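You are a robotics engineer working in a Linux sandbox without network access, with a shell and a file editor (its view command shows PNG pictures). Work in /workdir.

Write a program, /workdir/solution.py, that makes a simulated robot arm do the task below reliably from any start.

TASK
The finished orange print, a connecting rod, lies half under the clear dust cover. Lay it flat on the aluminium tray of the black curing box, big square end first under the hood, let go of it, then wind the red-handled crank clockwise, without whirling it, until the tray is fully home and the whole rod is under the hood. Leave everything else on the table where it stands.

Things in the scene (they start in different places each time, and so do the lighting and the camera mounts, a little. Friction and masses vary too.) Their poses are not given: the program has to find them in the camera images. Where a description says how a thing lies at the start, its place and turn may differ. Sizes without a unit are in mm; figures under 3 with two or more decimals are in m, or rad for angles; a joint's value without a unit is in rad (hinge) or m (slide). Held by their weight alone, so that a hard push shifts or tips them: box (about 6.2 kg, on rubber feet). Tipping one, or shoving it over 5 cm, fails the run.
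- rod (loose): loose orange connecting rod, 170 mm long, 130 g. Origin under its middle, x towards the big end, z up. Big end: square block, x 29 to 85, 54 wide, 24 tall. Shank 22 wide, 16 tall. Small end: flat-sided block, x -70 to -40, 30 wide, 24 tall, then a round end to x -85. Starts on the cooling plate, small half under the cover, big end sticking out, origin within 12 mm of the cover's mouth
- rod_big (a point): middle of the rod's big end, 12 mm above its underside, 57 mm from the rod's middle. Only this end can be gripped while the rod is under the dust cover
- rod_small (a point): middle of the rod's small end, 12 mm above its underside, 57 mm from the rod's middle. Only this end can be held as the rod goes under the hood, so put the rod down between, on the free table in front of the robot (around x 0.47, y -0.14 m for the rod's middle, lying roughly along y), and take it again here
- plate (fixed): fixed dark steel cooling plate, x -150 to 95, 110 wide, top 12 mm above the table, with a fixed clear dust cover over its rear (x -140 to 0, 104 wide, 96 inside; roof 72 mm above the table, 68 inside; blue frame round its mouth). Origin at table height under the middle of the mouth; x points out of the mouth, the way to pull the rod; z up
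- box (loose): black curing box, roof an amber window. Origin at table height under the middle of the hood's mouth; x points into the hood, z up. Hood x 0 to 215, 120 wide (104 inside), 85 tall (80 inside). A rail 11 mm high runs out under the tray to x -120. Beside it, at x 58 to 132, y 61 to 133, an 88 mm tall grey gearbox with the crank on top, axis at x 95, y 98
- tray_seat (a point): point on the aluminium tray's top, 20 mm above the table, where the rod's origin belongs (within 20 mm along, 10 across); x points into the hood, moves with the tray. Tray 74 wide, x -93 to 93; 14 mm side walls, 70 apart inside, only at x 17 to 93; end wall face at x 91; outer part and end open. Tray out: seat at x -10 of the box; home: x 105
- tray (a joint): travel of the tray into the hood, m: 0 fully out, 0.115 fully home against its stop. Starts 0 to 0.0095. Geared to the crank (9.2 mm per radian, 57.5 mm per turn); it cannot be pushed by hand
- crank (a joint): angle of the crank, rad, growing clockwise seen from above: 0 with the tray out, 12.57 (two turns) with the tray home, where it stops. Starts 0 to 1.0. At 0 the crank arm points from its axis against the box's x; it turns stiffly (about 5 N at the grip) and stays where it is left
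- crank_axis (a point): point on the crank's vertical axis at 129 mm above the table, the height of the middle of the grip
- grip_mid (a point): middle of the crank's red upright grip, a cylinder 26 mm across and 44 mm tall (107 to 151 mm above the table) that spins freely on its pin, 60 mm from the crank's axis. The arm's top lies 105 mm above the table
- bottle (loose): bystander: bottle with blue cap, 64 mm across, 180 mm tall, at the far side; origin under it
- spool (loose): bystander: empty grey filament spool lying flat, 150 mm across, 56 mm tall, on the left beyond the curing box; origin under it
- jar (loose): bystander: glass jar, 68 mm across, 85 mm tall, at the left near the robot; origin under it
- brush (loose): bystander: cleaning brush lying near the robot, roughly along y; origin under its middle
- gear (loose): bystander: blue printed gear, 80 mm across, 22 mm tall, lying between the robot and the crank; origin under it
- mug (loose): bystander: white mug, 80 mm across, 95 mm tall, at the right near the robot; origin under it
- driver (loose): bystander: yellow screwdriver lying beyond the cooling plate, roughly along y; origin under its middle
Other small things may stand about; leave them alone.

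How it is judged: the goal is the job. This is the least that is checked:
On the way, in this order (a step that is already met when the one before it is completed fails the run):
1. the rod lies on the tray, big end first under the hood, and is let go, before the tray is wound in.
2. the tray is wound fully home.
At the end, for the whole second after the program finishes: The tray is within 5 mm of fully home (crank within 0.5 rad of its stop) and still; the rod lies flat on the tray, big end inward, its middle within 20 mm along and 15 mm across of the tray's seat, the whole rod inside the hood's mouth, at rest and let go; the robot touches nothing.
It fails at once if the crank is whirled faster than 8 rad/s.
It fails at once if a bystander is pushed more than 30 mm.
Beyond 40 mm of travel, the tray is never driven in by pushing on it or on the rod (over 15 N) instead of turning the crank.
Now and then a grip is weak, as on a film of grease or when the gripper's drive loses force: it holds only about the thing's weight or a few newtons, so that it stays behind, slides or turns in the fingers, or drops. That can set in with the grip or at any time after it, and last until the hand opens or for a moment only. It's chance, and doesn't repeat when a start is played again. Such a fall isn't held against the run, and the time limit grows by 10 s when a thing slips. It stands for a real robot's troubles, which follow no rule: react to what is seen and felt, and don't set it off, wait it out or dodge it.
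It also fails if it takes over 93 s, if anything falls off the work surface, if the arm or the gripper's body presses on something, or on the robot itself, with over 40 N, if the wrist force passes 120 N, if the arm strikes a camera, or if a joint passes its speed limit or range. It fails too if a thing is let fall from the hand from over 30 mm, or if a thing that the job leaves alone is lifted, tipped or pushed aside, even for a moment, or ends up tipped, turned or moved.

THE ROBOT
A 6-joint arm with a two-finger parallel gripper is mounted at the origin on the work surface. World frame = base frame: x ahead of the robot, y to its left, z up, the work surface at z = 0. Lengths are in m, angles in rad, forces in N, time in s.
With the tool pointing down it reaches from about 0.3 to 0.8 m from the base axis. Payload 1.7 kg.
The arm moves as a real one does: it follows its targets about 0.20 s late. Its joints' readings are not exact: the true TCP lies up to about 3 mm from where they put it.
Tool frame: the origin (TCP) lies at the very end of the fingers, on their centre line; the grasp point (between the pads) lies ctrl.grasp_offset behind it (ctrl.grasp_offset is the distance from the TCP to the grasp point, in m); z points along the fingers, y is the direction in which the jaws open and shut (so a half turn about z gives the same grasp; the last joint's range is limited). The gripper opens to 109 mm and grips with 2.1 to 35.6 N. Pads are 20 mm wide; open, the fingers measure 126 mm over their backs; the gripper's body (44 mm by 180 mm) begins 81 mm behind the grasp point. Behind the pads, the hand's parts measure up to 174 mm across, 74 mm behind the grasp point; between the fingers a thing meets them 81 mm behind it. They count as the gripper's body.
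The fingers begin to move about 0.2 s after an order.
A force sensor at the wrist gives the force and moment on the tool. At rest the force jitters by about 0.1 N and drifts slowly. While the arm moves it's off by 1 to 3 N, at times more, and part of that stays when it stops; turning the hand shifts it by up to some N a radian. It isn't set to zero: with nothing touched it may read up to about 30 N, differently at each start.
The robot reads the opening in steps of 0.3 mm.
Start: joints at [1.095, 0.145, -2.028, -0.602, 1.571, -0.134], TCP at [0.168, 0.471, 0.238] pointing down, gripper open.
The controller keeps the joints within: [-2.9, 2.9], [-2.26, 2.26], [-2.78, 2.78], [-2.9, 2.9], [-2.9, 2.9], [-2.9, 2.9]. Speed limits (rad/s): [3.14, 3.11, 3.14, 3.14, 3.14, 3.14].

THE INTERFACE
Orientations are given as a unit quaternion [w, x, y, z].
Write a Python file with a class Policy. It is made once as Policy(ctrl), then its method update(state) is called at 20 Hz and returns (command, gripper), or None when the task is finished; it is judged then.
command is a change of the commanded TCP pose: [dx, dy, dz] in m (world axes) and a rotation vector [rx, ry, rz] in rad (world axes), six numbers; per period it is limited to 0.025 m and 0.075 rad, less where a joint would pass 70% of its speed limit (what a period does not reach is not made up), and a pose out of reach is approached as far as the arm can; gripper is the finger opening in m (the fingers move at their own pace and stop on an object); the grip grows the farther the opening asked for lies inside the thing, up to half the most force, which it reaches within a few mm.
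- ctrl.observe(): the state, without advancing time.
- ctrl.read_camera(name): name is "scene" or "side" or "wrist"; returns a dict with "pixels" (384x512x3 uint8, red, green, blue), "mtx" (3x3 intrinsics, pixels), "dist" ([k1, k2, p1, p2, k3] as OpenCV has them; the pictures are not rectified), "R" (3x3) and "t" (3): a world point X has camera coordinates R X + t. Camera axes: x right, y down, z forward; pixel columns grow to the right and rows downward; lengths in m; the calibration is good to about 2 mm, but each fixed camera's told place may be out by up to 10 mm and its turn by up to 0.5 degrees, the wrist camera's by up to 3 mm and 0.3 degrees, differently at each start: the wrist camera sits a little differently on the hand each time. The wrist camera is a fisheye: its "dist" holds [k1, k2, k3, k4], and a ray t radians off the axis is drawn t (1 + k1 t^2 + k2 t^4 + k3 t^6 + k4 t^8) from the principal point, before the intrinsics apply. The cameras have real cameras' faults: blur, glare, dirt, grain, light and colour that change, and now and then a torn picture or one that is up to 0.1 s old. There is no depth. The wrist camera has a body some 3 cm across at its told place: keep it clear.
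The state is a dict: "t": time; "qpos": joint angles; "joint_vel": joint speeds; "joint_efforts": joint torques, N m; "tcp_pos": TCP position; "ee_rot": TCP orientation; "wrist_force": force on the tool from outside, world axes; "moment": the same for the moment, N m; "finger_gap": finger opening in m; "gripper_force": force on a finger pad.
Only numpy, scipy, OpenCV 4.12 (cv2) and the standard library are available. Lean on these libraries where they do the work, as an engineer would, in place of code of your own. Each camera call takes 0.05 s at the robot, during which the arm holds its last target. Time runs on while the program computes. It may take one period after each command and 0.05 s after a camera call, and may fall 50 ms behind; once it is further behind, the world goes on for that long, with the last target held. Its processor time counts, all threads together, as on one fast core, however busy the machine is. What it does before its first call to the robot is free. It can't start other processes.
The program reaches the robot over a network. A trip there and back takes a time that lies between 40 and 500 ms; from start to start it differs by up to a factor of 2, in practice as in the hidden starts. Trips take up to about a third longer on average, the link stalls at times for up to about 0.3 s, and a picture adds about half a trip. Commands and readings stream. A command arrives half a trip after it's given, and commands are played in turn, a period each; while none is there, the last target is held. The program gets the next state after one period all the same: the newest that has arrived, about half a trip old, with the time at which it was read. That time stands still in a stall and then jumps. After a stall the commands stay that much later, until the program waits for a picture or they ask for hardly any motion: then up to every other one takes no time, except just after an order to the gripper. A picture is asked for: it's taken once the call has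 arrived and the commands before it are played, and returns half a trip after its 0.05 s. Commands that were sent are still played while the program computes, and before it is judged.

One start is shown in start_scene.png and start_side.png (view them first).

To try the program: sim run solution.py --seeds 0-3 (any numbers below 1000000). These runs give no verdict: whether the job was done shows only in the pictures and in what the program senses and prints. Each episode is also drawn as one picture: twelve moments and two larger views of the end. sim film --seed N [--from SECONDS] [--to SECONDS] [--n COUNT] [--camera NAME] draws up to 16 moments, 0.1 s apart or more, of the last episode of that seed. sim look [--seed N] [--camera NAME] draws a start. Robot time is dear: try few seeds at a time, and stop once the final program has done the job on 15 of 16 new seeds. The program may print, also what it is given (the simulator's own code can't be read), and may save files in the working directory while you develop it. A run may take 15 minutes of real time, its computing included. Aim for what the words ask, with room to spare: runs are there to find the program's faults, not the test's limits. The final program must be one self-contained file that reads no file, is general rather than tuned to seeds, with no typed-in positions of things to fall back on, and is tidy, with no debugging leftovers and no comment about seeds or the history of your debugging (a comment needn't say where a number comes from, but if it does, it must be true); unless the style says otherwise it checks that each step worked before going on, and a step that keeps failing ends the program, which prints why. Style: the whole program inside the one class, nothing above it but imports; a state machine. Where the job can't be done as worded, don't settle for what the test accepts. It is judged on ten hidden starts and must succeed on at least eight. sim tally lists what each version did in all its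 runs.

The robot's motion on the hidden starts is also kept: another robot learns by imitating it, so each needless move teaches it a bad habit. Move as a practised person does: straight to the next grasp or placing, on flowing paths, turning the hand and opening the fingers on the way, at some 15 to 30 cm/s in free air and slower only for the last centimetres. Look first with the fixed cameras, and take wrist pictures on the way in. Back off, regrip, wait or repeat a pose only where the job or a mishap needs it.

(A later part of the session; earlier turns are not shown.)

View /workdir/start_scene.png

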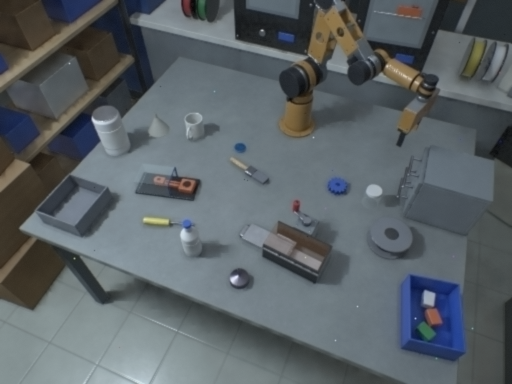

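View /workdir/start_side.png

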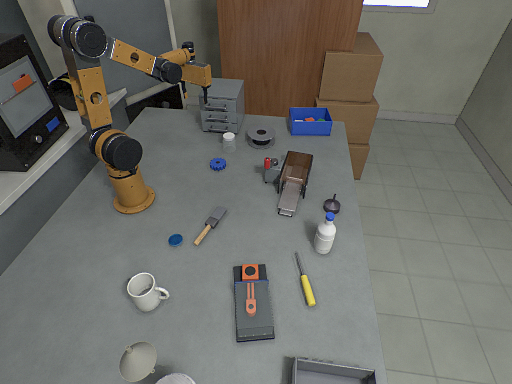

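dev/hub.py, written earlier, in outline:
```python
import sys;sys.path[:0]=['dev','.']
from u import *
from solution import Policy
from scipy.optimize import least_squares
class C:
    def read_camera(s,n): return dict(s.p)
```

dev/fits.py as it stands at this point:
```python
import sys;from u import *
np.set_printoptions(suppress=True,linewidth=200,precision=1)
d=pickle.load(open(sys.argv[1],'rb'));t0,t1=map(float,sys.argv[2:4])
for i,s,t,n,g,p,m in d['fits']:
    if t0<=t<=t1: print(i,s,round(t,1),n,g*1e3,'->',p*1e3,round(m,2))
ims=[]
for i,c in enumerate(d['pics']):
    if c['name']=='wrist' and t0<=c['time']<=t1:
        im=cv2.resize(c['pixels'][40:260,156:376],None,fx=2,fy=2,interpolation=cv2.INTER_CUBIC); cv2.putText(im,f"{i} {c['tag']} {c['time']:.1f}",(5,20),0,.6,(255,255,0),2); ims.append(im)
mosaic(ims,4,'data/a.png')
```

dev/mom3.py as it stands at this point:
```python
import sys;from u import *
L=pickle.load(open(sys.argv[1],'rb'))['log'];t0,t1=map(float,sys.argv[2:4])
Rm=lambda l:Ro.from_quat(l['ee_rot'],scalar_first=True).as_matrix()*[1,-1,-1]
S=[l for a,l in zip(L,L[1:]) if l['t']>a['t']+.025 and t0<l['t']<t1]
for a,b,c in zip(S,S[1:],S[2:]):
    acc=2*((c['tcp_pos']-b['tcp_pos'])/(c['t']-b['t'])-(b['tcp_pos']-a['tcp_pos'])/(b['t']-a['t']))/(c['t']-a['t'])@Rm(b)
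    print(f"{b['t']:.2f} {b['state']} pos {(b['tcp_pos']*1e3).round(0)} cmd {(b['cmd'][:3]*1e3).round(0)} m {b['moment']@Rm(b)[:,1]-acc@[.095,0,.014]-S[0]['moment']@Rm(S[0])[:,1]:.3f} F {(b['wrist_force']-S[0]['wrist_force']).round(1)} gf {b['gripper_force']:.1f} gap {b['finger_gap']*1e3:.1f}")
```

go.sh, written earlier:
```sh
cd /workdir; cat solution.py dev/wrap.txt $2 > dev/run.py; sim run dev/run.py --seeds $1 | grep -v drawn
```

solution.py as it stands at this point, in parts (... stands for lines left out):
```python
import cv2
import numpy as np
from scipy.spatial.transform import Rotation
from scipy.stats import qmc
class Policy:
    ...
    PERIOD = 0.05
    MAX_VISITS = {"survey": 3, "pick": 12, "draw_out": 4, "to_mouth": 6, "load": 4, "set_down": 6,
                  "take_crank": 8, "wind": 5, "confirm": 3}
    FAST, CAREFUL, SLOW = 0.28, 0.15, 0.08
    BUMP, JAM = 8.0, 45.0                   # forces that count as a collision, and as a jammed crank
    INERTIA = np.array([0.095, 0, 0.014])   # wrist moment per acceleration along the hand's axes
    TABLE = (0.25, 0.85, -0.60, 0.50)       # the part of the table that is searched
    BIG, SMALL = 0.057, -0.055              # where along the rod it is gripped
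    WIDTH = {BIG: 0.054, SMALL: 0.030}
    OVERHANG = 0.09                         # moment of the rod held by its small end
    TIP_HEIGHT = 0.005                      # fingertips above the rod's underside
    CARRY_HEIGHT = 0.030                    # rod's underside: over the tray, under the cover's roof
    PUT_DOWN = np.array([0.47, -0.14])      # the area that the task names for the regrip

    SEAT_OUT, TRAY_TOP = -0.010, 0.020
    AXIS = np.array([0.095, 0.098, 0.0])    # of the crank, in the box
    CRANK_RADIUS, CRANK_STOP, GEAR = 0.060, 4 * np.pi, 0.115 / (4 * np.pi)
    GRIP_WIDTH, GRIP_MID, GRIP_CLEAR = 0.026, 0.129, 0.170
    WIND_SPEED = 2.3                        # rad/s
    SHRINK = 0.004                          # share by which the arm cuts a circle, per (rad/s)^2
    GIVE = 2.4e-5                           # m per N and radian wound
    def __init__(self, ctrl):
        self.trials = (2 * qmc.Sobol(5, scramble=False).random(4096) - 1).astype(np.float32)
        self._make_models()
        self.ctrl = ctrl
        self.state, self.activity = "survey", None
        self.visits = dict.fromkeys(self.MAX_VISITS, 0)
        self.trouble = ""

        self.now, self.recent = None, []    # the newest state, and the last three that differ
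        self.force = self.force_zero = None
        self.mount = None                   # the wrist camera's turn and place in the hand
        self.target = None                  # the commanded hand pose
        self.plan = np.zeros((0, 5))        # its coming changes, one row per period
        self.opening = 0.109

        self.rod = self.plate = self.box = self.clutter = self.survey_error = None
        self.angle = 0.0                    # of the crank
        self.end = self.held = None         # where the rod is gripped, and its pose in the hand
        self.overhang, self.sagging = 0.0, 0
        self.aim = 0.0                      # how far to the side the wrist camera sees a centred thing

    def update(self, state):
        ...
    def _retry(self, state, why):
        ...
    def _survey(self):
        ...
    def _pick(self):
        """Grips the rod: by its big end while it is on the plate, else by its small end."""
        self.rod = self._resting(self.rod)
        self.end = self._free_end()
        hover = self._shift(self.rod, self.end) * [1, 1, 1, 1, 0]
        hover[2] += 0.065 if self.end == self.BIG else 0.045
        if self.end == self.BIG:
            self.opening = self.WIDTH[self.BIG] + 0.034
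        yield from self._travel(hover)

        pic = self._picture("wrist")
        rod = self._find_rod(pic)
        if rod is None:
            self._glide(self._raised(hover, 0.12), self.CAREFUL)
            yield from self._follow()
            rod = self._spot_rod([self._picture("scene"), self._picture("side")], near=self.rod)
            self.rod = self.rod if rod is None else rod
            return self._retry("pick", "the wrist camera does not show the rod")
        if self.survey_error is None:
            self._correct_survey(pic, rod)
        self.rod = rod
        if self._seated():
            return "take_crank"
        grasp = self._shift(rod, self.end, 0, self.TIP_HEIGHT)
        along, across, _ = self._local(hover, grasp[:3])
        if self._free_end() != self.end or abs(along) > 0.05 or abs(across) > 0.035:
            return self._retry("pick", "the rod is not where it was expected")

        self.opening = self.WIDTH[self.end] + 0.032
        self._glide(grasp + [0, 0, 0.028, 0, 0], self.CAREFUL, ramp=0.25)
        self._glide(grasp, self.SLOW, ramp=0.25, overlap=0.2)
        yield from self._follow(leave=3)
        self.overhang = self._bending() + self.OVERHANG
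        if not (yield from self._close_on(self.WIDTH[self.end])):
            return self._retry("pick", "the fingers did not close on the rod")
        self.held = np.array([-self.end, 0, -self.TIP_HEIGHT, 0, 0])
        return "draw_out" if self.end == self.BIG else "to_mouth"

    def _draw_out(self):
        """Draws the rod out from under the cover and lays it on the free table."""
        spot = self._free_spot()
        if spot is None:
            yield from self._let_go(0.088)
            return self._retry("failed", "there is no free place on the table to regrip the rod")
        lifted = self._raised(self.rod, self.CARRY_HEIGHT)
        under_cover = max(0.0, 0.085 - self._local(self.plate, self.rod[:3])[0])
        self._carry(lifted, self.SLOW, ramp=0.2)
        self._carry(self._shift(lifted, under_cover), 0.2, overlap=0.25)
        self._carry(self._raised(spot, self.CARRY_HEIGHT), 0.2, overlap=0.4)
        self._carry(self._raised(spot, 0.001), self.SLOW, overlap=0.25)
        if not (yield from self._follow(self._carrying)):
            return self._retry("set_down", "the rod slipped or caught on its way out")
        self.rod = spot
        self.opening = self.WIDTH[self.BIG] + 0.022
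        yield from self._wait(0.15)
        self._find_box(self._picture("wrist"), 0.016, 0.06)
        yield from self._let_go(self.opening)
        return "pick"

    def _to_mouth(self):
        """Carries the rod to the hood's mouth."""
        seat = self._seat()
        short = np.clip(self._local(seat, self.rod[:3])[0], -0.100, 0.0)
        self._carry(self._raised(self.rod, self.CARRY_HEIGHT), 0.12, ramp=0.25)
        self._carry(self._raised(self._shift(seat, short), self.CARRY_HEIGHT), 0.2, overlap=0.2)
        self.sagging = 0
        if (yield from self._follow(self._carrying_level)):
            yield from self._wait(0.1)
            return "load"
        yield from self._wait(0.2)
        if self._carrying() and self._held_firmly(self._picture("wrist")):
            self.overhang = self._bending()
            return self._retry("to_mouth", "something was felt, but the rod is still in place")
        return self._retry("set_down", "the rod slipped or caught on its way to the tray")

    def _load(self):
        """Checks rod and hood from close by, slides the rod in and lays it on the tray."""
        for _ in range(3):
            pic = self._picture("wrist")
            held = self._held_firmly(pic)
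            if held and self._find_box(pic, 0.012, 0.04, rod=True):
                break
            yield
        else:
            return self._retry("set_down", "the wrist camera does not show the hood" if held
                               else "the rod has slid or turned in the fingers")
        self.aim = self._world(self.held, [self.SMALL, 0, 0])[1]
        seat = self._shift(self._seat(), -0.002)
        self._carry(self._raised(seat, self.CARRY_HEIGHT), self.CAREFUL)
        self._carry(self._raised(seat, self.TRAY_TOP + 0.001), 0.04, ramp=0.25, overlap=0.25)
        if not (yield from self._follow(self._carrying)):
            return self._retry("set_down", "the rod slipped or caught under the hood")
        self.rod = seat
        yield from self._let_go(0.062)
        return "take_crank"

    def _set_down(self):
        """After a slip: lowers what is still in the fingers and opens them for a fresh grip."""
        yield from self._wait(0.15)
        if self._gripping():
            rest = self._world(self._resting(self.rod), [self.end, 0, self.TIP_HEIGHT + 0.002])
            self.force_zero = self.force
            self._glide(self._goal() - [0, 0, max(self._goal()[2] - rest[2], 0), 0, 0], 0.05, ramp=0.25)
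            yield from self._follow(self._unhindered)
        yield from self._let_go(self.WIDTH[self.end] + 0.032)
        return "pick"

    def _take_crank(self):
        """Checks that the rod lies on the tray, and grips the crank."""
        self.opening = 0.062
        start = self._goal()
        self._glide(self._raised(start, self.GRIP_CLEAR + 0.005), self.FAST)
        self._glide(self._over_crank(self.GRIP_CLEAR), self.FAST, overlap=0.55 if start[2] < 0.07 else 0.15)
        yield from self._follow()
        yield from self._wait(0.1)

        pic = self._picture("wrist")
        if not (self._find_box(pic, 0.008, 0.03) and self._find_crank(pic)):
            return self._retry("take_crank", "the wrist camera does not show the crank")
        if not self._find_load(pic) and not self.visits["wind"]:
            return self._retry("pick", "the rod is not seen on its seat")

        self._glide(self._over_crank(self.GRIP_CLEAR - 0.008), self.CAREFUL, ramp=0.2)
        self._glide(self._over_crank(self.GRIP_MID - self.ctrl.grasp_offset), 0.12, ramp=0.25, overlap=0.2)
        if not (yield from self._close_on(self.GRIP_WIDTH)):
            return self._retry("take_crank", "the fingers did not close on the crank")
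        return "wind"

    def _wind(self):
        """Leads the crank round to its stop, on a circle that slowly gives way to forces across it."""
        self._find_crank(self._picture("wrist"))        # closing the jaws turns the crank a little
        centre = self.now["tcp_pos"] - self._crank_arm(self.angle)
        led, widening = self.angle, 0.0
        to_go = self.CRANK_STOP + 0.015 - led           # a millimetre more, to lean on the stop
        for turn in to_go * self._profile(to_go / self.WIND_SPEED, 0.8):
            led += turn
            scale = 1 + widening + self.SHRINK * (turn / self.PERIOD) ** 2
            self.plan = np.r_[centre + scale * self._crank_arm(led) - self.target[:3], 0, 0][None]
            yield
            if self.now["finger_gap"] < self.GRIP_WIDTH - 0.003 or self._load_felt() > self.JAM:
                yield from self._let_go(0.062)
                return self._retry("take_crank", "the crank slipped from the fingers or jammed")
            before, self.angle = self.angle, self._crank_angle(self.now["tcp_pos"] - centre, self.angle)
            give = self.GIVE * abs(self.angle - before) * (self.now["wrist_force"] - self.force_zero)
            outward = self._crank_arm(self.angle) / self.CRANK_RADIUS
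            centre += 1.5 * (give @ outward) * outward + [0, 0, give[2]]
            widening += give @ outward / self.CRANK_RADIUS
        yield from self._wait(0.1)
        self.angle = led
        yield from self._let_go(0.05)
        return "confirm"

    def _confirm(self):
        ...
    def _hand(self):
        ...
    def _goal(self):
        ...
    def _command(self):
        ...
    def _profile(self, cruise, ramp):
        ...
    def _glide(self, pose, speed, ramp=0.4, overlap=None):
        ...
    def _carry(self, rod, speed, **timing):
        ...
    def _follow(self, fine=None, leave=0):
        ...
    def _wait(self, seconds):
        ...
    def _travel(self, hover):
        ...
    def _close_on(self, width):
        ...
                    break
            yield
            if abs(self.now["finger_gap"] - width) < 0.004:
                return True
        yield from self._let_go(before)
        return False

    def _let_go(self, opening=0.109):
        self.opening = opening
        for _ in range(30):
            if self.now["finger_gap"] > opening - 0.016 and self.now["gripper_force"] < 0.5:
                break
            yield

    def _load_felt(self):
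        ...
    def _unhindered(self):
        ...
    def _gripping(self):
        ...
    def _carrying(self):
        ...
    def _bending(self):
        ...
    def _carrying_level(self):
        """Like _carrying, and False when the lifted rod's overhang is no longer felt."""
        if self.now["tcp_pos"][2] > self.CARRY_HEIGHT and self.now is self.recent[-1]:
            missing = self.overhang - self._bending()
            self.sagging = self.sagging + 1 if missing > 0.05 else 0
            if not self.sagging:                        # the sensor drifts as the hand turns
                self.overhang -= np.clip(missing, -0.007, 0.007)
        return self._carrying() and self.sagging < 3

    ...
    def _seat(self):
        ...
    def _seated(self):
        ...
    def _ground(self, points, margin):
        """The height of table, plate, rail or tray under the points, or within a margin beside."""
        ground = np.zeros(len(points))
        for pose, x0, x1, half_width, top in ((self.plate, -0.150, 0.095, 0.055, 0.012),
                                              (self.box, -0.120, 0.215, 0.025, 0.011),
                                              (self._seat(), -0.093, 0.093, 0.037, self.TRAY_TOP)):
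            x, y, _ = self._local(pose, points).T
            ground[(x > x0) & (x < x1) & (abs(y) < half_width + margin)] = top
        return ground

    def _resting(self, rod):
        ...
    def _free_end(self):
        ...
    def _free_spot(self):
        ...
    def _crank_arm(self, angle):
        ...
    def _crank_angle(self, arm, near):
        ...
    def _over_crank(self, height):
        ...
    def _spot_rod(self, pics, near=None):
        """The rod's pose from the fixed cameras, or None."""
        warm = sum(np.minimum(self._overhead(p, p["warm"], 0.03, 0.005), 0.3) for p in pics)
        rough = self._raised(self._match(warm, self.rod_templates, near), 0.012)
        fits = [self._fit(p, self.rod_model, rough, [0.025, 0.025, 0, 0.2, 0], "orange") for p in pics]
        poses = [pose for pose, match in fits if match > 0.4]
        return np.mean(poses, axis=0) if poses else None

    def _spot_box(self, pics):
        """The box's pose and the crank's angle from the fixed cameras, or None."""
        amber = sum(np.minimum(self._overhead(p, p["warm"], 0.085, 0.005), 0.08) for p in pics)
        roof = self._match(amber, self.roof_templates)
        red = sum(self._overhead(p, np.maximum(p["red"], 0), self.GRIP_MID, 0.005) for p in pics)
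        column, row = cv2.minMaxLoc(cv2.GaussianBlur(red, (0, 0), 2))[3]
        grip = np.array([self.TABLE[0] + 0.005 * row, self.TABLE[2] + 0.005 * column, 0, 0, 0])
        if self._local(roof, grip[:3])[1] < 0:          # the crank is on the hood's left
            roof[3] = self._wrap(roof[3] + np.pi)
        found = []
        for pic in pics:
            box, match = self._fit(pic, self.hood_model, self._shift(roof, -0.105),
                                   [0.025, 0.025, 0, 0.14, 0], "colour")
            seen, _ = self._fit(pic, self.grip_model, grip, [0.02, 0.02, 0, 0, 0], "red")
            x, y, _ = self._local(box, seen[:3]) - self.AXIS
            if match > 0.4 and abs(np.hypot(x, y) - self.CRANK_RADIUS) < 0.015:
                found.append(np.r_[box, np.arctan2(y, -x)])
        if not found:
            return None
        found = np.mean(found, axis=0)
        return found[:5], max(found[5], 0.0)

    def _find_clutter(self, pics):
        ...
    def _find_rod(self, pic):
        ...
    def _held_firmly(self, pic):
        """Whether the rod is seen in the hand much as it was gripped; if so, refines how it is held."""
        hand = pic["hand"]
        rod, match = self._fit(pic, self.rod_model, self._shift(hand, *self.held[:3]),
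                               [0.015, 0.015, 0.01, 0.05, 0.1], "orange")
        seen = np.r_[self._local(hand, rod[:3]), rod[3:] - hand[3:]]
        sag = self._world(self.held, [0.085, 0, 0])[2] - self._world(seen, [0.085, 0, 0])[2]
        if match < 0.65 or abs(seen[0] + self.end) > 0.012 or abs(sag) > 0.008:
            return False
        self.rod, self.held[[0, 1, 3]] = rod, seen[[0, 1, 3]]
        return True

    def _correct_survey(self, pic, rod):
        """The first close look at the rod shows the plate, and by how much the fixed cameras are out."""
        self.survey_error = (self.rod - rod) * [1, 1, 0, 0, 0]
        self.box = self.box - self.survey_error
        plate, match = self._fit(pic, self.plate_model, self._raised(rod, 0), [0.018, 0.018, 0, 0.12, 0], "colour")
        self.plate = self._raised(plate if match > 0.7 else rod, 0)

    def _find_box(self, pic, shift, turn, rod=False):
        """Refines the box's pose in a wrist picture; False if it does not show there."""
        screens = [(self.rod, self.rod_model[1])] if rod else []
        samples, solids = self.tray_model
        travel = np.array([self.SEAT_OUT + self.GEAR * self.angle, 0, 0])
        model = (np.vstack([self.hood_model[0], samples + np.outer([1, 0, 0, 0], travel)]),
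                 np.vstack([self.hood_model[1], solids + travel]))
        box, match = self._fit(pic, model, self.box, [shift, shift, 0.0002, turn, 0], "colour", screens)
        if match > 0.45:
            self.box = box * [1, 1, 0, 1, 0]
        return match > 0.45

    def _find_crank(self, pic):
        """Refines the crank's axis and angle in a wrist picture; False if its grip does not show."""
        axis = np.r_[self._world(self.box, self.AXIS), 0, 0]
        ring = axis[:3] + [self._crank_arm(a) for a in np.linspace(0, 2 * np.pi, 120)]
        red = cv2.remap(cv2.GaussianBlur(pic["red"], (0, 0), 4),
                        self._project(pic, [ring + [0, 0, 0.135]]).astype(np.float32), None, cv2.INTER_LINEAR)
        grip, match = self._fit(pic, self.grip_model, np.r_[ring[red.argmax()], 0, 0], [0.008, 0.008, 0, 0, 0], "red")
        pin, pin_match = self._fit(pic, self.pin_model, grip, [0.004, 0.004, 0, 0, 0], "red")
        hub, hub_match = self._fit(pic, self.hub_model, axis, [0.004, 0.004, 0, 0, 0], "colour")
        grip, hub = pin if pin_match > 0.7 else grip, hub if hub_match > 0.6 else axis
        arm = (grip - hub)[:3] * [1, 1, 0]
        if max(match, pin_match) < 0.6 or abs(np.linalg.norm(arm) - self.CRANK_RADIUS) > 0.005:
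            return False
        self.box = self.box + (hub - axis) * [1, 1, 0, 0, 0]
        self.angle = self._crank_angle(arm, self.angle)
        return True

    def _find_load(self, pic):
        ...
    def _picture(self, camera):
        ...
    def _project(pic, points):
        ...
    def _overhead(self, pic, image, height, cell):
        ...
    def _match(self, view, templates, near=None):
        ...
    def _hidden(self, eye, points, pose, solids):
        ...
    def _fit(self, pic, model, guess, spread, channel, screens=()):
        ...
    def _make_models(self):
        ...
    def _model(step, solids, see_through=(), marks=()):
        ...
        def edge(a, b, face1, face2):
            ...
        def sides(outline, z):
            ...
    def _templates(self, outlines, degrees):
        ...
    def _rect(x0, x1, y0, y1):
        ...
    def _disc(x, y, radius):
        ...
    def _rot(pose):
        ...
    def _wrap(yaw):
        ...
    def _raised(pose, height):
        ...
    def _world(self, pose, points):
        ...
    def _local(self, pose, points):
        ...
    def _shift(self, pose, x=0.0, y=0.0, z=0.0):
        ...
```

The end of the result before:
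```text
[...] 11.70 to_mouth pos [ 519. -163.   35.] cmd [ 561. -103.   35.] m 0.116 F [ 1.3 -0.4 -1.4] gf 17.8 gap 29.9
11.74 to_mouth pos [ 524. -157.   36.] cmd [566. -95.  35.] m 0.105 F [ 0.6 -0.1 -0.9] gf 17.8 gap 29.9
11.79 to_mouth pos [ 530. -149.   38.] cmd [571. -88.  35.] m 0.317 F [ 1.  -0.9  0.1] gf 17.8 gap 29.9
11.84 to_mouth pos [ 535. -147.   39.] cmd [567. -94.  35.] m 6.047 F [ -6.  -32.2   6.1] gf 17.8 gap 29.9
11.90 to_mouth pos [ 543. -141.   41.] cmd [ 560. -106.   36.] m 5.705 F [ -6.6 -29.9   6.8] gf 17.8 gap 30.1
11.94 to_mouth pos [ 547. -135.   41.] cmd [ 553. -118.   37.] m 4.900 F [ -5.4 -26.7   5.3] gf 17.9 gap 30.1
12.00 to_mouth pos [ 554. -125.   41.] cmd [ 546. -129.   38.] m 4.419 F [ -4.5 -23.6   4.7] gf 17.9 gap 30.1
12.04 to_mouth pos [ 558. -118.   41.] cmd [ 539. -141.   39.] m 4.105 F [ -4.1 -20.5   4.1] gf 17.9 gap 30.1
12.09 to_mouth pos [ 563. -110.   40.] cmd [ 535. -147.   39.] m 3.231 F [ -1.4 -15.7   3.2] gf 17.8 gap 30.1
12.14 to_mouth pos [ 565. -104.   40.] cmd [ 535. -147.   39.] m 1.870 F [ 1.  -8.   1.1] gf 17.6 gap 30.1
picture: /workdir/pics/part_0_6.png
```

```bash
cd /workdir; cat > dev/ed.py <<'E'
s=open('/workdir/solution.py').read()
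def rep(a,b):
    global s
    assert s.count(a)==1,(s.count(a),a)
    s=s.replace(a,b)
def between(a,b,new):
    global s
    i=s.index(a);j=s.index(b,i);s=s[:i]+new+s[j:]
def save(): open('/workdir/solution.py','w').write(s)
E
cd dev; python3 - <<'E'
from ed import *
between("    def _to_mouth","    def _load(",'''    def _to_mouth(self):
        """Lifts the rod and carries it to the hood's mouth. A rod that has sagged would ram the
        tray's end, so its weight is felt for all the way."""
        seat = self._seat()
        short = np.clip(self._local(seat, self.rod[:3])[0], -0.100, 0.0)
        self._carry(self._raised(self.rod, self.CARRY_HEIGHT), 0.1, ramp=0.25)
        self._carry(self._raised(self._shift(seat, short), self.CARRY_HEIGHT), self.CAREFUL, overlap=0.1)
        self.sagging = 0
        if (yield from self._follow(self._carrying_level)):
            yield from self._wait(0.1)
            return "load"
        if self._unhindered() and self._carrying() and self._held_firmly(self._picture("wrist")):
            self.overhang = self._bending()
            return self._retry("to_mouth", "something was felt, but the rod is still in place")
        return self._retry("set_down", "the rod slipped or caught on its way to the tray")

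''')
between("    def _set_down","    def _take_crank",'''    def _set_down(self):
        """After a slip: lowers what is still in the fingers and opens them for a fresh grip."""
        self._carrying()
        if self.end == self.SMALL:                      # the rod may have nudged the box
            self._find_box(self._picture("wrist"), 0.012, 0.04)
        if self._gripping():
            rest = self._world(self._resting(self.rod), [self.end, 0, self.TIP_HEIGHT + 0.002])
            self.force_zero = self.force
            self._glide(self._goal() - [0, 0, max(self._goal()[2] - rest[2], 0), 0, 0], 0.05, ramp=0.25)
            yield from self._follow(self._unhindered)
        yield from self._let_go(self.WIDTH[self.end] + self.PLAY)
        return "pick"

''')
rep("""                yield from self._follow()
                return False
        return True
""","""                yield from self._follow()
                yield from self._settle()
                return False
        return True

    def _settle(self):
        for _ in range(20):
            yield
            if (np.linalg.norm(self.now["tcp_pos"] - self.target[:3]) < 0.003
                    and np.abs(self.now["joint_vel"]).max() < 0.03):
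                break
""")
rep("""        if self.now["tcp_pos"][2] > self.CARRY_HEIGHT and self.now is self.recent[-1]:""","""        if self.now is self.recent[-1] and self.recent[1]["tcp_pos"][2] > self.gripped_at + 0.004:""")
rep("self.sagging < 3","self.sagging < 2")
rep("""        self.held = np.array([-self.end, 0, -self.TIP_HEIGHT, 0, 0])
""","""        self.held = np.array([-self.end, 0, -self.TIP_HEIGHT, 0, 0])
        self.gripped_at = self.now["tcp_pos"][2]
""")
rep("        self.overhang, self.sagging = 0.0, 0\n","""        self.gripped_at = 0.0               # the hand's height when it took the rod
        self.overhang, self.sagging = 0.0, 0    # the moment to expect, and periods without it
""")
rep("self.WIDTH[self.BIG] + 0.034","self.WIDTH[self.BIG] + self.PLAY")
rep("self.opening = self.WIDTH[self.end] + 0.032","self.opening = self.WIDTH[self.end] + self.PLAY")
rep("self._let_go(0.088)","self._let_go(self.WIDTH[self.BIG] + self.PLAY)")
rep("""        self.rod = seat
        yield from self._let_go(0.062)""","""        self.rod = seat
        yield from self._let_go(self.GRIP_WIDTH + self.PLAY)""")
rep("self.opening = 0.062","self.opening = self.GRIP_WIDTH + self.PLAY")
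rep("self._let_go(0.062)","self._let_go(self.GRIP_WIDTH + self.PLAY)")
rep("self._let_go(0.05)","self._let_go(self.GRIP_WIDTH + 0.022)")
rep("def _let_go(self, opening=0.109)","def _let_go(self, opening)")
rep("    INERTIA =","    PLAY = 0.034                            # how much wider than a thing the fingers open for it\n    INERTIA =")
rep("""        sag = self._world(self.held, [0.085, 0, 0])[2] - self._world(seen, [0.085, 0, 0])[2]
        if match < 0.65 or abs(seen[0] + self.end) > 0.012 or abs(sag) > 0.008:""","""        ends = [[self.end, 0, 0], [0.085, 0, 0]]
        sag = (self._world(self.held, ends) - self._world(seen, ends))[:, 2]
        if match < 0.65 or abs(seen[0] + self.end) > 0.012 or np.abs(sag).max() > 0.008:""")
between("    def _find_box","    def _find_crank",'''    def _find_box(self, pic, shift, turn):
        """Refines the box's pose in a wrist picture, searching all round if it does not fit where
        it was; False if it does not show."""
        samples, solids = self.tray_model
        travel = np.array([self.SEAT_OUT + self.GEAR * self.angle, 0, 0])
        model = (np.vstack([self.hood_model[0], samples + np.outer([1, 0, 0, 0], travel)]),
                 np.vstack([self.hood_model[1], solids + travel]))

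        def fit(guess, shift, turn):
            return self._fit(pic, model, guess, [shift, shift, 0, turn, 0], "colour", [(self.rod, self.rod_model[1])])

        box, match = fit(self.box, shift, turn)
        if match < 0.58:
            around = [fit(self._shift(self.box, x, y), 0.017, 0.17)
                      for x in (-0.015, 0.015, 0.045) for y in (-0.03, 0, 0.03)]
            other, better = fit(max(around, key=lambda found: found[1])[0], 0.005, 0.03)
            if better > match + 0.08:
                box, match = other, better
        if match > 0.5:
            self.box = self._raised(box, 0)
        return match > 0.5

''')
rep("self._find_box(pic, 0.012, 0.04, rod=True)","self._find_box(pic, 0.012, 0.04)")
save()
E
cd ..; cat > dev/t6.py <<'E'
from hub import *
import time
d=pickle.load(open('data/r_1314.pkl','rb'));p.angle=.04
for i in (3,4,5,6,7,10,11,12,17):
    pic=load(d,i);p.box=np.array([.5874,.09,0,1.5264,0]);R=[f[5] for f in d['fits'] if f[0]==i and f[3]=='rod_model'];p.rod=R[-1] if R else np.array([.514,-.128,0,1.49,0])
    M=[];f0=Policy._fit
    def f(s,*a): r=f0(s,*a);M.append(round(r[1],2));return r
    Policy._fit=f;t=time.time();ok=p._find_box(pic,.012,.04);Policy._fit=f0;print(i,ok,p.box*1e3,M,round(time.time()-t,2))
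E
python3 dev/t6.py
```

```text
3 True [ 587.4   89.9    0.  1528.3    0. ] [0.77] 0.03
4 True [ 587.6   90.4    0.  1511.8    0. ] [0.91] 0.02
5 True [ 602.3  137.9    0.  1610.2    0. ] [0.52, 0.47, 0.47, 0.22, 0.76, 0.75, 0.29, 0.91, 0.91, 0.3, 0.91] 0.22
6 True [ 602.8  139.     0.  1605.1    0. ] [0.53, 0.46, 0.44, 0.23, 0.67, 0.66, 0.28, 0.86, 0.86, 0.36, 0.86] 0.27
7 True [ 603.   139.6    0.  1605.8    0. ] [0.45, 0.4, 0.4, 0.24, 0.62, 0.66, 0.27, 0.82, 0.82, 0.34, 0.82] 0.26
10 True [ 602.9  138.8    0.  1605.8    0. ] [0.43, 0.47, 0.47, 0.31, 0.66, 0.67, 0.33, 0.85, 0.85, 0.31, 0.84] 0.29
11 True [ 602.8  138.9    0.  1604.8    0. ] [0.48, 0.45, 0.44, 0.23, 0.68, 0.59, 0.29, 0.87, 0.86, 0.3, 0.86] 0.27
12 True [ 603.2  137.8    0.  1601.6    0. ] [0.39, 0.48, 0.4, 0.28, 0.57, 0.55, 0.34, 0.76, 0.75, 0.38, 0.75] 0.37
17 True [ 603.5  137.9    0.  1599.3    0. ] [0.47, 0.48, 0.45, 0.31, 0.46, 0.51, 0.29, 0.72, 0.72, 0.37, 0.72] 0.33
```

```bash
cd /workdir; sed -i 's/if match < 0.58:/if match < 0.62:/' solution.py; cat > dev/inj.txt <<'E'
    def INJECT(s,st,r):
        if not hasattr(s,'case'):
            cases=eval(open('/workdir/dev/cases').read())
            for i,c in enumerate(cases):
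                try: os.mkdir(f'/workdir/data/claim/{i}'); s.case=c; break
                except FileExistsError: pass
            print('CASE',s.case)
        state,t,dur,o=s.case
        if s.inj==0 and s.state==state and st['t']-s.t0>=t: s.inj=1; s.ti=st['t']; s.o0=s.opening
        if s.inj==1:
            if st['t']-s.ti>dur or s.opening>s.o0: s.inj=2
            else: return r[0],o
        return r
E
cat > dev/inj.sh <<'E'
cd /workdir; rm -rf data/claim; mkdir data/claim; echo "$2" > dev/cases; bash dev/go.sh $1 dev/inj.txt | sed 's/  peaks.*limit)://'
E
bash dev/inj.sh 6-9 "[('draw_out',0,0.9,.056),('draw_out',0.9,0.4,.057),('to_mouth',0,9,.02995),('to_mouth',0.7,0.15,.0302)]"
```

```text
seed 6: ran (34.16 s, 0.07 s of it while the program computed)
 {'wrist_N': 24.7, 'joint_speed': 0.25}
  printed:
    CASE ('draw_out', 0, 0.9, 0.056)
    8.0 s: the rod slipped or caught on its way out
    10.0 s: the wrist camera does not show the rod
    Done: the rod is under the hood and the tray is home.
    survey@0.0 pick@0.4 draw_out@6.0 set_down@8.0 pick@8.6 draw_out@13.0 pick@15.7 to_mouth@18.3 load@20.0 take_crank@22.0 wind@24.8 confirm@31.7 done@32.6
    angle-stop 0.0 rod-seat [ 0.0006 -0.0028  0.    ] aim -0.0012
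    /workdir/data/r_1314.pkl
seed 7: ran (32.19 s, 0.07 s of it while the program computed)
 {'wrist_N': 26.13, 'joint_speed': 0.3}
  printed:
    CASE ('draw_out', 0.9, 0.4, 0.057)
    8.2 s: the rod slipped or caught on its way out
    9.6 s: the rod is not where it was expected
    Done: the rod is under the hood and the tray is home.
    survey@0.0 pick@0.5 draw_out@5.8 set_down@8.2 pick@8.8 draw_out@11.9 pick@13.9 to_mouth@16.4 load@18.3 take_crank@20.2 wind@22.9 confirm@29.7 done@30.7
    angle-stop -0.02 rod-seat [-0.0006 -0.0021  0.    ] aim 0.0
    /workdir/data/r_1414.pkl
seed 8: ran (29.03 s, 0.07 s of it while the program computed)
 {'wrist_N': 29.5, 'joint_speed': 0.26}
  printed:
    CASE ('to_mouth', 0.7, 0.15, 0.0302)
    13.3 s: something was felt, but the rod is still in place
    Done: the rod is under the hood and the tray is home.
    survey@0.0 pick@0.4 draw_out@6.2 pick@8.8 to_mouth@11.3 load@15.2 take_crank@16.9 wind@19.7 confirm@26.6 done@27.6
    angle-stop 0.013 rod-seat [ 0.0006 -0.0025  0.    ] aim 0.0006
    /workdir/data/r_1540.pkl
seed 9: ran (30.45 s, 0.18 s of it while the program computed)
 {'wrist_N': 21.63, 'joint_speed': 0.29}
  printed:
    CASE ('to_mouth', 0, 9, 0.02995)
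    11.5 s: the rod slipped or caught on its way to the tray
    Done: the rod is under the hood and the tray is home.
    survey@0.0 pick@0.4 draw_out@5.7 pick@8.1 to_mouth@10.4 set_down@11.5 pick@12.9 to_mouth@14.8 load@16.5 take_crank@18.4 wind@21.1 confirm@28.0 done@29.0
    angle-stop 0.007 rod-seat [-0.0018 -0.0033  0.    ] aim -0.0017
    /workdir/data/r_1385.pkl
4 run
```

```bash
cd /workdir; python3 dev/fits.py data/r_1414.pkl 7 12; python3 dev/fits.py data/r_1540.pkl 12 16;python3 dev/mom3.py data/r_1540.pkl 11.9 13.2; python3 dev/fits.py data/r_1314.pkl 7 13
```

View /workdir/data/a.png

```text
3 pick 9.6 rod_model [ 492.6  -85.9    0.  1620.2    0. ] -> [ 487.4  -97.3   -0.  1607.2   -0. ] 0.29
3 pick 9.6 rod_model [ 487.4  -97.3    0.  1607.2    0. ] -> [ 487.5  -97.6   -0.  1606.9   -0. ] 0.3
3 pick 9.6 rod_model [ 505.  -160.     7.8 1570.8   90. ] -> [ 508.1 -162.8    7.8 1626.9   90. ] 0.97
3 pick 9.6 rod_model [ 508.1 -162.8    7.8 1626.9   90. ] -> [ 508.1 -163.5    5.3 1627.3   90. ] 0.97
4 pick 10.4 rod_model [ 508.1 -163.5    7.8 1627.3   90. ] -> [ 508.1 -162.7    7.8 1626.8   90. ] 0.98
4 pick 10.4 rod_model [ 508.1 -162.7    7.8 1626.8   90. ] -> [ 508.1 -162.7    7.8 1626.8   90. ] 0.98
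5 to_mouth 13.3 rod_model [ 544.7  -78.3   30.6 1650.6   -5.4] -> [ 544.3  -78.4   28.  1650.4   39.8] 0.92
6 load 15.2 rod_model [ 583.6   69.1   30.9 1723.5   -2. ] -> [ 583.5   69.2   28.3 1722.2   45.6] 0.92
6 load 15.2 box [ 567.9  179.9    0.  1724.7    0. ] -> [ 568.3  183.3    0.  1710.7   -0. ] 0.77
11.95 to_mouth pos [ 533. -198.   30.] cmd [ 536. -179.   35.] m 0.003 F [0.6 0.6 0.2] gf 17.8 gap 29.9
12.00 to_mouth pos [ 533. -198.   34.] cmd [ 538. -172.   35.] m 0.002 F [-0.   1.3  0.3] gf 17.8 gap 29.9
12.05 to_mouth pos [ 533. -198.   35.] cmd [ 540. -165.   35.] m 0.004 F [ 0.1  0.1 -0.5] gf 17.8 gap 29.9
12.11 to_mouth pos [ 533. -197.   36.] cmd [ 542. -158.   35.] m 0.002 F [-0.3  0.7  0. ] gf 17.8 gap 29.9
12.15 to_mouth pos [ 533. -194.   36.] cmd [ 545. -151.   35.] m 0.000 F [-1.3  0.8 -0. ] gf 17.8 gap 29.9
12.21 to_mouth pos [ 534. -189.   35.] cmd [ 547. -143.   35.] m 0.004 F [-0.5  0.7 -0.3] gf 17.8 gap 29.9
12.25 to_mouth pos [ 535. -185.   35.] cmd [ 549. -136.   35.] m 0.008 F [-0.2 -0.4  0.4] gf 17.8 gap 29.9
12.31 to_mouth pos [ 537. -177.   35.] cmd [ 551. -129.   35.] m 0.003 F [0.1 1.2 0.5] gf 17.8 gap 29.9
12.36 to_mouth pos [ 539. -170.   35.] cmd [ 553. -122.   35.] m 0.010 F [0.1 1.1 0.3] gf 17.8 gap 29.9
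12.40 to_mouth pos [ 541. -164.   35.] cmd [ 555. -115.   35.] m 0.001 F [ 0.6 -0.5 -0.5] gf 17.8 gap 29.9
12.45 to_mouth pos [ 543. -157.   35.] cmd [ 557. -107.   35.] m 0.005 F [ 0.6 -0.2  0.9] gf 17.8 gap 29.9
12.51 to_mouth pos [ 545. -149.   35.] cmd [ 559. -100.   35.] m -0.106 F [0.1 1.  0.1] gf 1.5 gap 30.1
12.56 to_mouth pos [ 547. -142.   35.] cmd [561. -93.  35.] m -0.118 F [-0.1  1.9 -0.4] gf 17.8 gap 29.9
12.61 to_mouth pos [ 549. -134.   35.] cmd [560. -98.  35.] m 0.047 F [-0.4  0.6 -0.9] gf 17.8 gap 29.9
12.65 to_mouth pos [ 550. -128.   35.] cmd [ 556. -108.   35.] m 0.017 F [-1.   0.5 -0. ] gf 17.8 gap 29.9
12.71 to_mouth pos [ 552. -120.   35.] cmd [ 553. -119.   35.] m 0.005 F [-0.5  0.7 -0.9] gf 17.8 gap 29.9
12.75 to_mouth pos [ 553. -114.   35.] cmd [ 550. -129.   35.] m 0.027 F [-0.2  0.9 -0.3] gf 17.8 gap 29.9
12.81 to_mouth pos [ 556. -106.   36.] cmd [ 549. -134.   35.] m 0.006 F [0.4 1.8 0.4] gf 17.8 gap 29.9
12.85 to_mouth pos [ 557. -102.   36.] cmd [ 549. -134.   35.] m -0.004 F [ 0.5  1.8 -0. ] gf 17.8 gap 29.9
12.91 to_mouth pos [ 558. -102.   36.] cmd [ 549. -134.   35.] m 0.032 F [ 0.4  2.3 -0.8] gf 17.8 gap 29.9
12.96 to_mouth pos [ 557. -105.   36.] cmd [ 549. -134.   35.] m -0.033 F [ 0.9  2.3 -0.5] gf 17.8 gap 29.9
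13.01 to_mouth pos [ 556. -111.   36.] cmd [ 549. -134.   35.] m 0.012 F [ 0.6 -0.  -0.9] gf 17.8 gap 29.9
13.05 to_mouth pos [ 555. -118.   36.] cmd [ 549. -134.   35.] m -0.004 F [ 0.2 -0.6 -1.1] gf 17.8 gap 29.9
13.11 to_mouth pos [ 553. -126.   36.] cmd [ 549. -134.   35.] m -0.000 F [ 0.5  0.4 -0.6] gf 17.8 gap 29.9
3 pick 9.1 rod_model [ 561.4 -197.2    9.3 1478.1  110. ] -> [ 590.  -210.4    9.3 1407.   110. ] 0.0
3 pick 9.1 rod_model [ 590.  -210.4    9.9 1407.   120. ] -> [ 591.  -210.9    9.9 1404.4  120. ] 0.0
3 pick 9.1 rod_model [ 550.  -165.     0.  -104.7    0. ] -> [ 538.9 -163.8    0.   -29.9    0. ] 0.02
3 pick 9.1 rod_model [ 538.9 -163.8    0.   -29.9    0. ] -> [ 540.1 -162.3    0.6  -31.3    0. ] 0.04
5 pick 10.0 rod_model [ 585.  -305.    12.  1570.8    0. ] -> [ 584.3 -318.9   12.  1483.4   -0. ] 0.67
5 pick 10.0 rod_model [ 585.  -305.    12.  1570.8    0. ] -> [ 581.7 -306.9   12.  1470.6    0. ] 0.9
6 pick 11.3 rod_model [ 583.  -312.9   12.  1477.     0. ] -> [ 579.1 -320.4   12.  1474.3   -0. ] 0.96
6 pick 11.3 rod_model [ 579.1 -320.4   12.  1474.3    0. ] -> [ 579.1 -320.4   12.  1474.5   -0. ] 0.96
```

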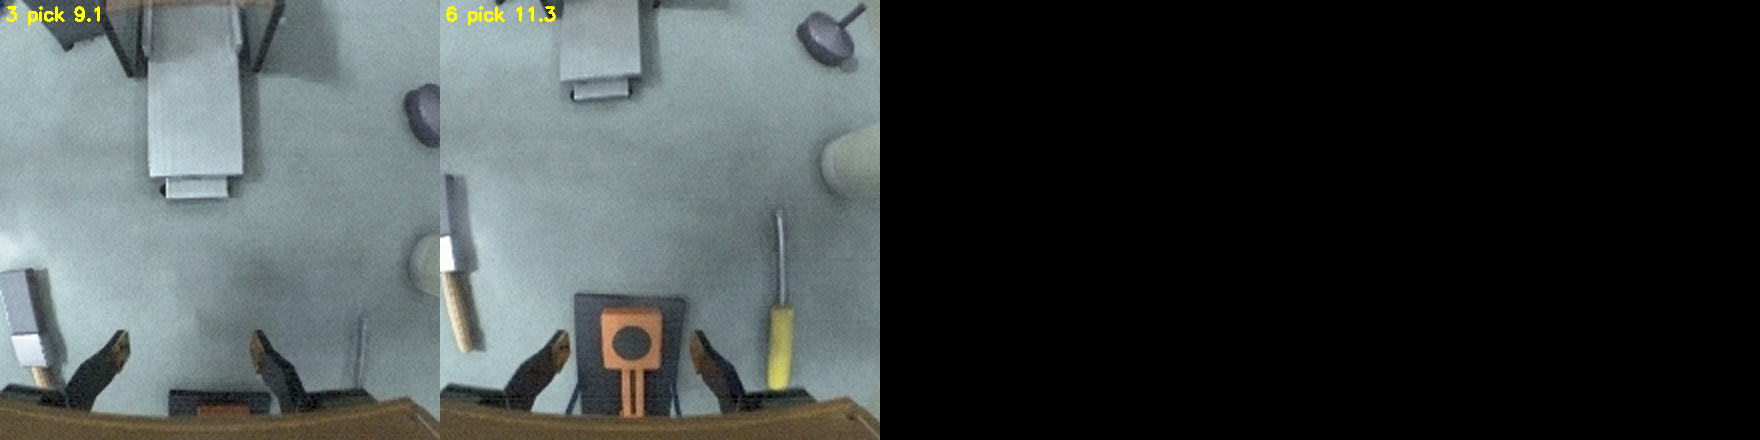

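```bash
cd /workdir/dev; python3 - <<'E'
from ed import *
rep("""            yield from self._follow(self._unhindered)
        yield from self._let_go(self.WIDTH[self.end] + self.PLAY)
""","""            yield from self._follow(self._unhindered)
        elif self.end == self.BIG:                      # left behind, out of the wrist camera's view
            self._respot_rod()
        yield from self._let_go(self.WIDTH[self.end] + self.PLAY)
""")
rep("""            rod = self._spot_rod([self._picture("scene"), self._picture("side")], near=self.rod)
            self.rod = self.rod if rod is None else rod
""","""            self._respot_rod()
""")
rep("""        rough = self._raised(self._match(warm, self.rod_templates, near), 0.012)
""","""        rough = self._match(warm, self.rod_templates, near)
        rough = self._raised(rough, self.PLATE_TOP) if near is None else self._resting(rough)
""")
rep("""    def _spot_box(""",'''    def _respot_rod(self):
        """Looks for a strayed rod with the fixed cameras."""
        rod = self._spot_rod([self._picture("scene"), self._picture("side")], near=self.rod)
        if rod is not None:
            self.rod = rod if self.survey_error is None else rod - self.survey_error

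    def _spot_box(''')
rep("0.055, 0.012),","0.055, self.PLATE_TOP),")
rep("SEAT_OUT, TRAY_TOP = -0.010, 0.020","PLATE_TOP, TRAY_TOP, SEAT_OUT = 0.012, 0.020, -0.010")
save()
E
cd ..; bash dev/inj.sh 10-15 "[('draw_out',1.3,0.4,.058),('to_mouth',1.15,0.45,.034),('load',0.35,0.4,.034),('wind',0.9,0.8,.0259),('wind',3.8,0.6,.0259),('to_mouth',0.9,0.3,.0302)]"
```

```text
seed 10: ran (33.49 s)
 {'wrist_N': 33.38, 'joint_speed': 0.3}
  printed:
    CASE ('load', 0.35, 0.4, 0.034)
    15.1 s: the rod slipped or caught under the hood
    Done: the rod is under the hood and the tray is home.
    survey@0.0 pick@0.4 draw_out@6.0 pick@8.6 to_mouth@10.9 load@12.9 set_down@15.1 pick@16.8 to_mouth@18.9 load@20.0 take_crank@21.6 wind@24.4 confirm@31.1 done@32.0
    angle-stop -0.005 rod-seat [-0.001  -0.0006  0.    ] aim 0.0016
    /workdir/data/r_1405.pkl
seed 11: stopped at 35.64 s: the force at the wrist passed 120 N (35.64 s, 0.05 s of it while the program computed)
 {'wrist_N': 120.11, 'joint_speed': 0.33}
  printed:
    CASE ('draw_out', 1.3, 0.4, 0.058)
    8.4 s: the rod slipped or caught on its way out
    11.1 s: the wrist camera does not show the rod
    16.5 s: the rod is not where it was expected
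    19.8 s: the wrist camera does not show the rod
    26.1 s: the wrist camera does not show the rod
    28.1 s: the wrist camera does not show the rod
    30.2 s: the wrist camera does not show the rod
    32.2 s: the wrist camera does not show the rod
    34.3 s: the wrist camera does not show the rod
seed 12: ran (30.58 s, 0.06 s of it while the program computed)
 {'wrist_N': 21.65, 'joint_speed': 0.27}
  printed:
    CASE ('to_mouth', 1.15, 0.45, 0.034)
    13.0 s: the rod slipped or caught on its way to the tray
    Done: the rod is under the hood and the tray is home.
    survey@0.0 pick@0.4 draw_out@5.9 pick@8.4 to_mouth@10.8 set_down@13.0 pick@13.7 to_mouth@15.4 load@16.9 take_crank@18.7 wind@21.3 confirm@28.1 done@29.1
    angle-stop -0.024 rod-seat [-0.0003 -0.003   0.    ] aim -0.0001
    /workdir/data/r_1808.pkl
seed 13: ran (28.46 s, 0.07 s of it while the program computed)
 {'wrist_N': 24.21, 'joint_speed': 0.27}
  printed:
    CASE ('wind', 0.9, 0.8, 0.0259)
    20.2 s: the crank slipped from the fingers or jammed
    21.3 s: the wrist camera does not show the crank
    22.2 s: the wrist camera does not show the crank
    23.3 s: the wrist camera does not show the crank
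    24.2 s: the wrist camera does not show the crank
    25.2 s: the wrist camera does not show the crank
    26.0 s: the wrist camera does not show the crank
    26.9 s: the wrist camera does not show the crank
    Giving up: the wrist camera does not show the crank.
    survey@0.0 pick@0.4 draw_out@5.5 pick@8.2 to_mouth@10.6 load@12.5 take_crank@14.5 wind@17.3 take_crank@20.2 failed@26.9
    angle-stop -9.595 rod-seat [-0.0266 -0.002   0.    ] aim -0.0021
    /workdir/data/r_1233.pkl
seed 14: ran (27.27 s, 0.06 s of it while the program computed)
 {'wrist_N': 20.56, 'joint_speed': 0.28}
  printed:
    CASE ('wind', 3.8, 0.6, 0.0259)
    Done: the rod is under the hood and the tray is home.
    survey@0.0 pick@0.5 draw_out@5.9 pick@8.5 to_mouth@10.9 load@13.4 take_crank@15.3 wind@18.1 confirm@24.8 done@25.8
    angle-stop -0.005 rod-seat [-0.0009 -0.0023  0.    ] aim -0.001
    /workdir/data/r_1466.pkl
seed 15: ran (45.44 s, 0.27 s of it while the program computed)
 {'wrist_N': 4.07, 'joint_speed': 0.29}
  printed:
    CASE ('to_mouth', 0.9, 0.3, 0.0302)
    13.1 s: the rod slipped or caught on its way to the tray
    20.5 s: the rod is not seen on its seat
    23.6 s: the rod is not seen on its seat
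    26.7 s: the rod is not seen on its seat
    29.9 s: the rod is not seen on its seat
    33.0 s: the rod is not seen on its seat
    36.0 s: the rod is not seen on its seat
    39.1 s: the rod is not seen on its seat
    42.2 s: the rod is not seen on its seat
    Giving up: the rod is not seen on its seat.
    survey@0.0 pick@0.4 draw_out@5.7 pick@8.3 to_mouth@10.7 set_down@13.1 pick@13.8 to_mouth@15.6 load@17.2 take_crank@19.0 pick@20.5 take_crank@22.2 pick@23.6 take_crank@25.3 pick@26.7 take_crank@28.4 pick@29.9 take_crank@31.6 pick@33.0 take_crank@34.7 pick@36.0 take_crank@37.8 pick@39.1 take_crank@40.8 pick@42.2 failed@44.0
    angle-stop -12.011 rod-seat [-0.0008  0.0013  0.    ] aim 0.0024
    /workdir/data/r_1255.pkl
6 run
```

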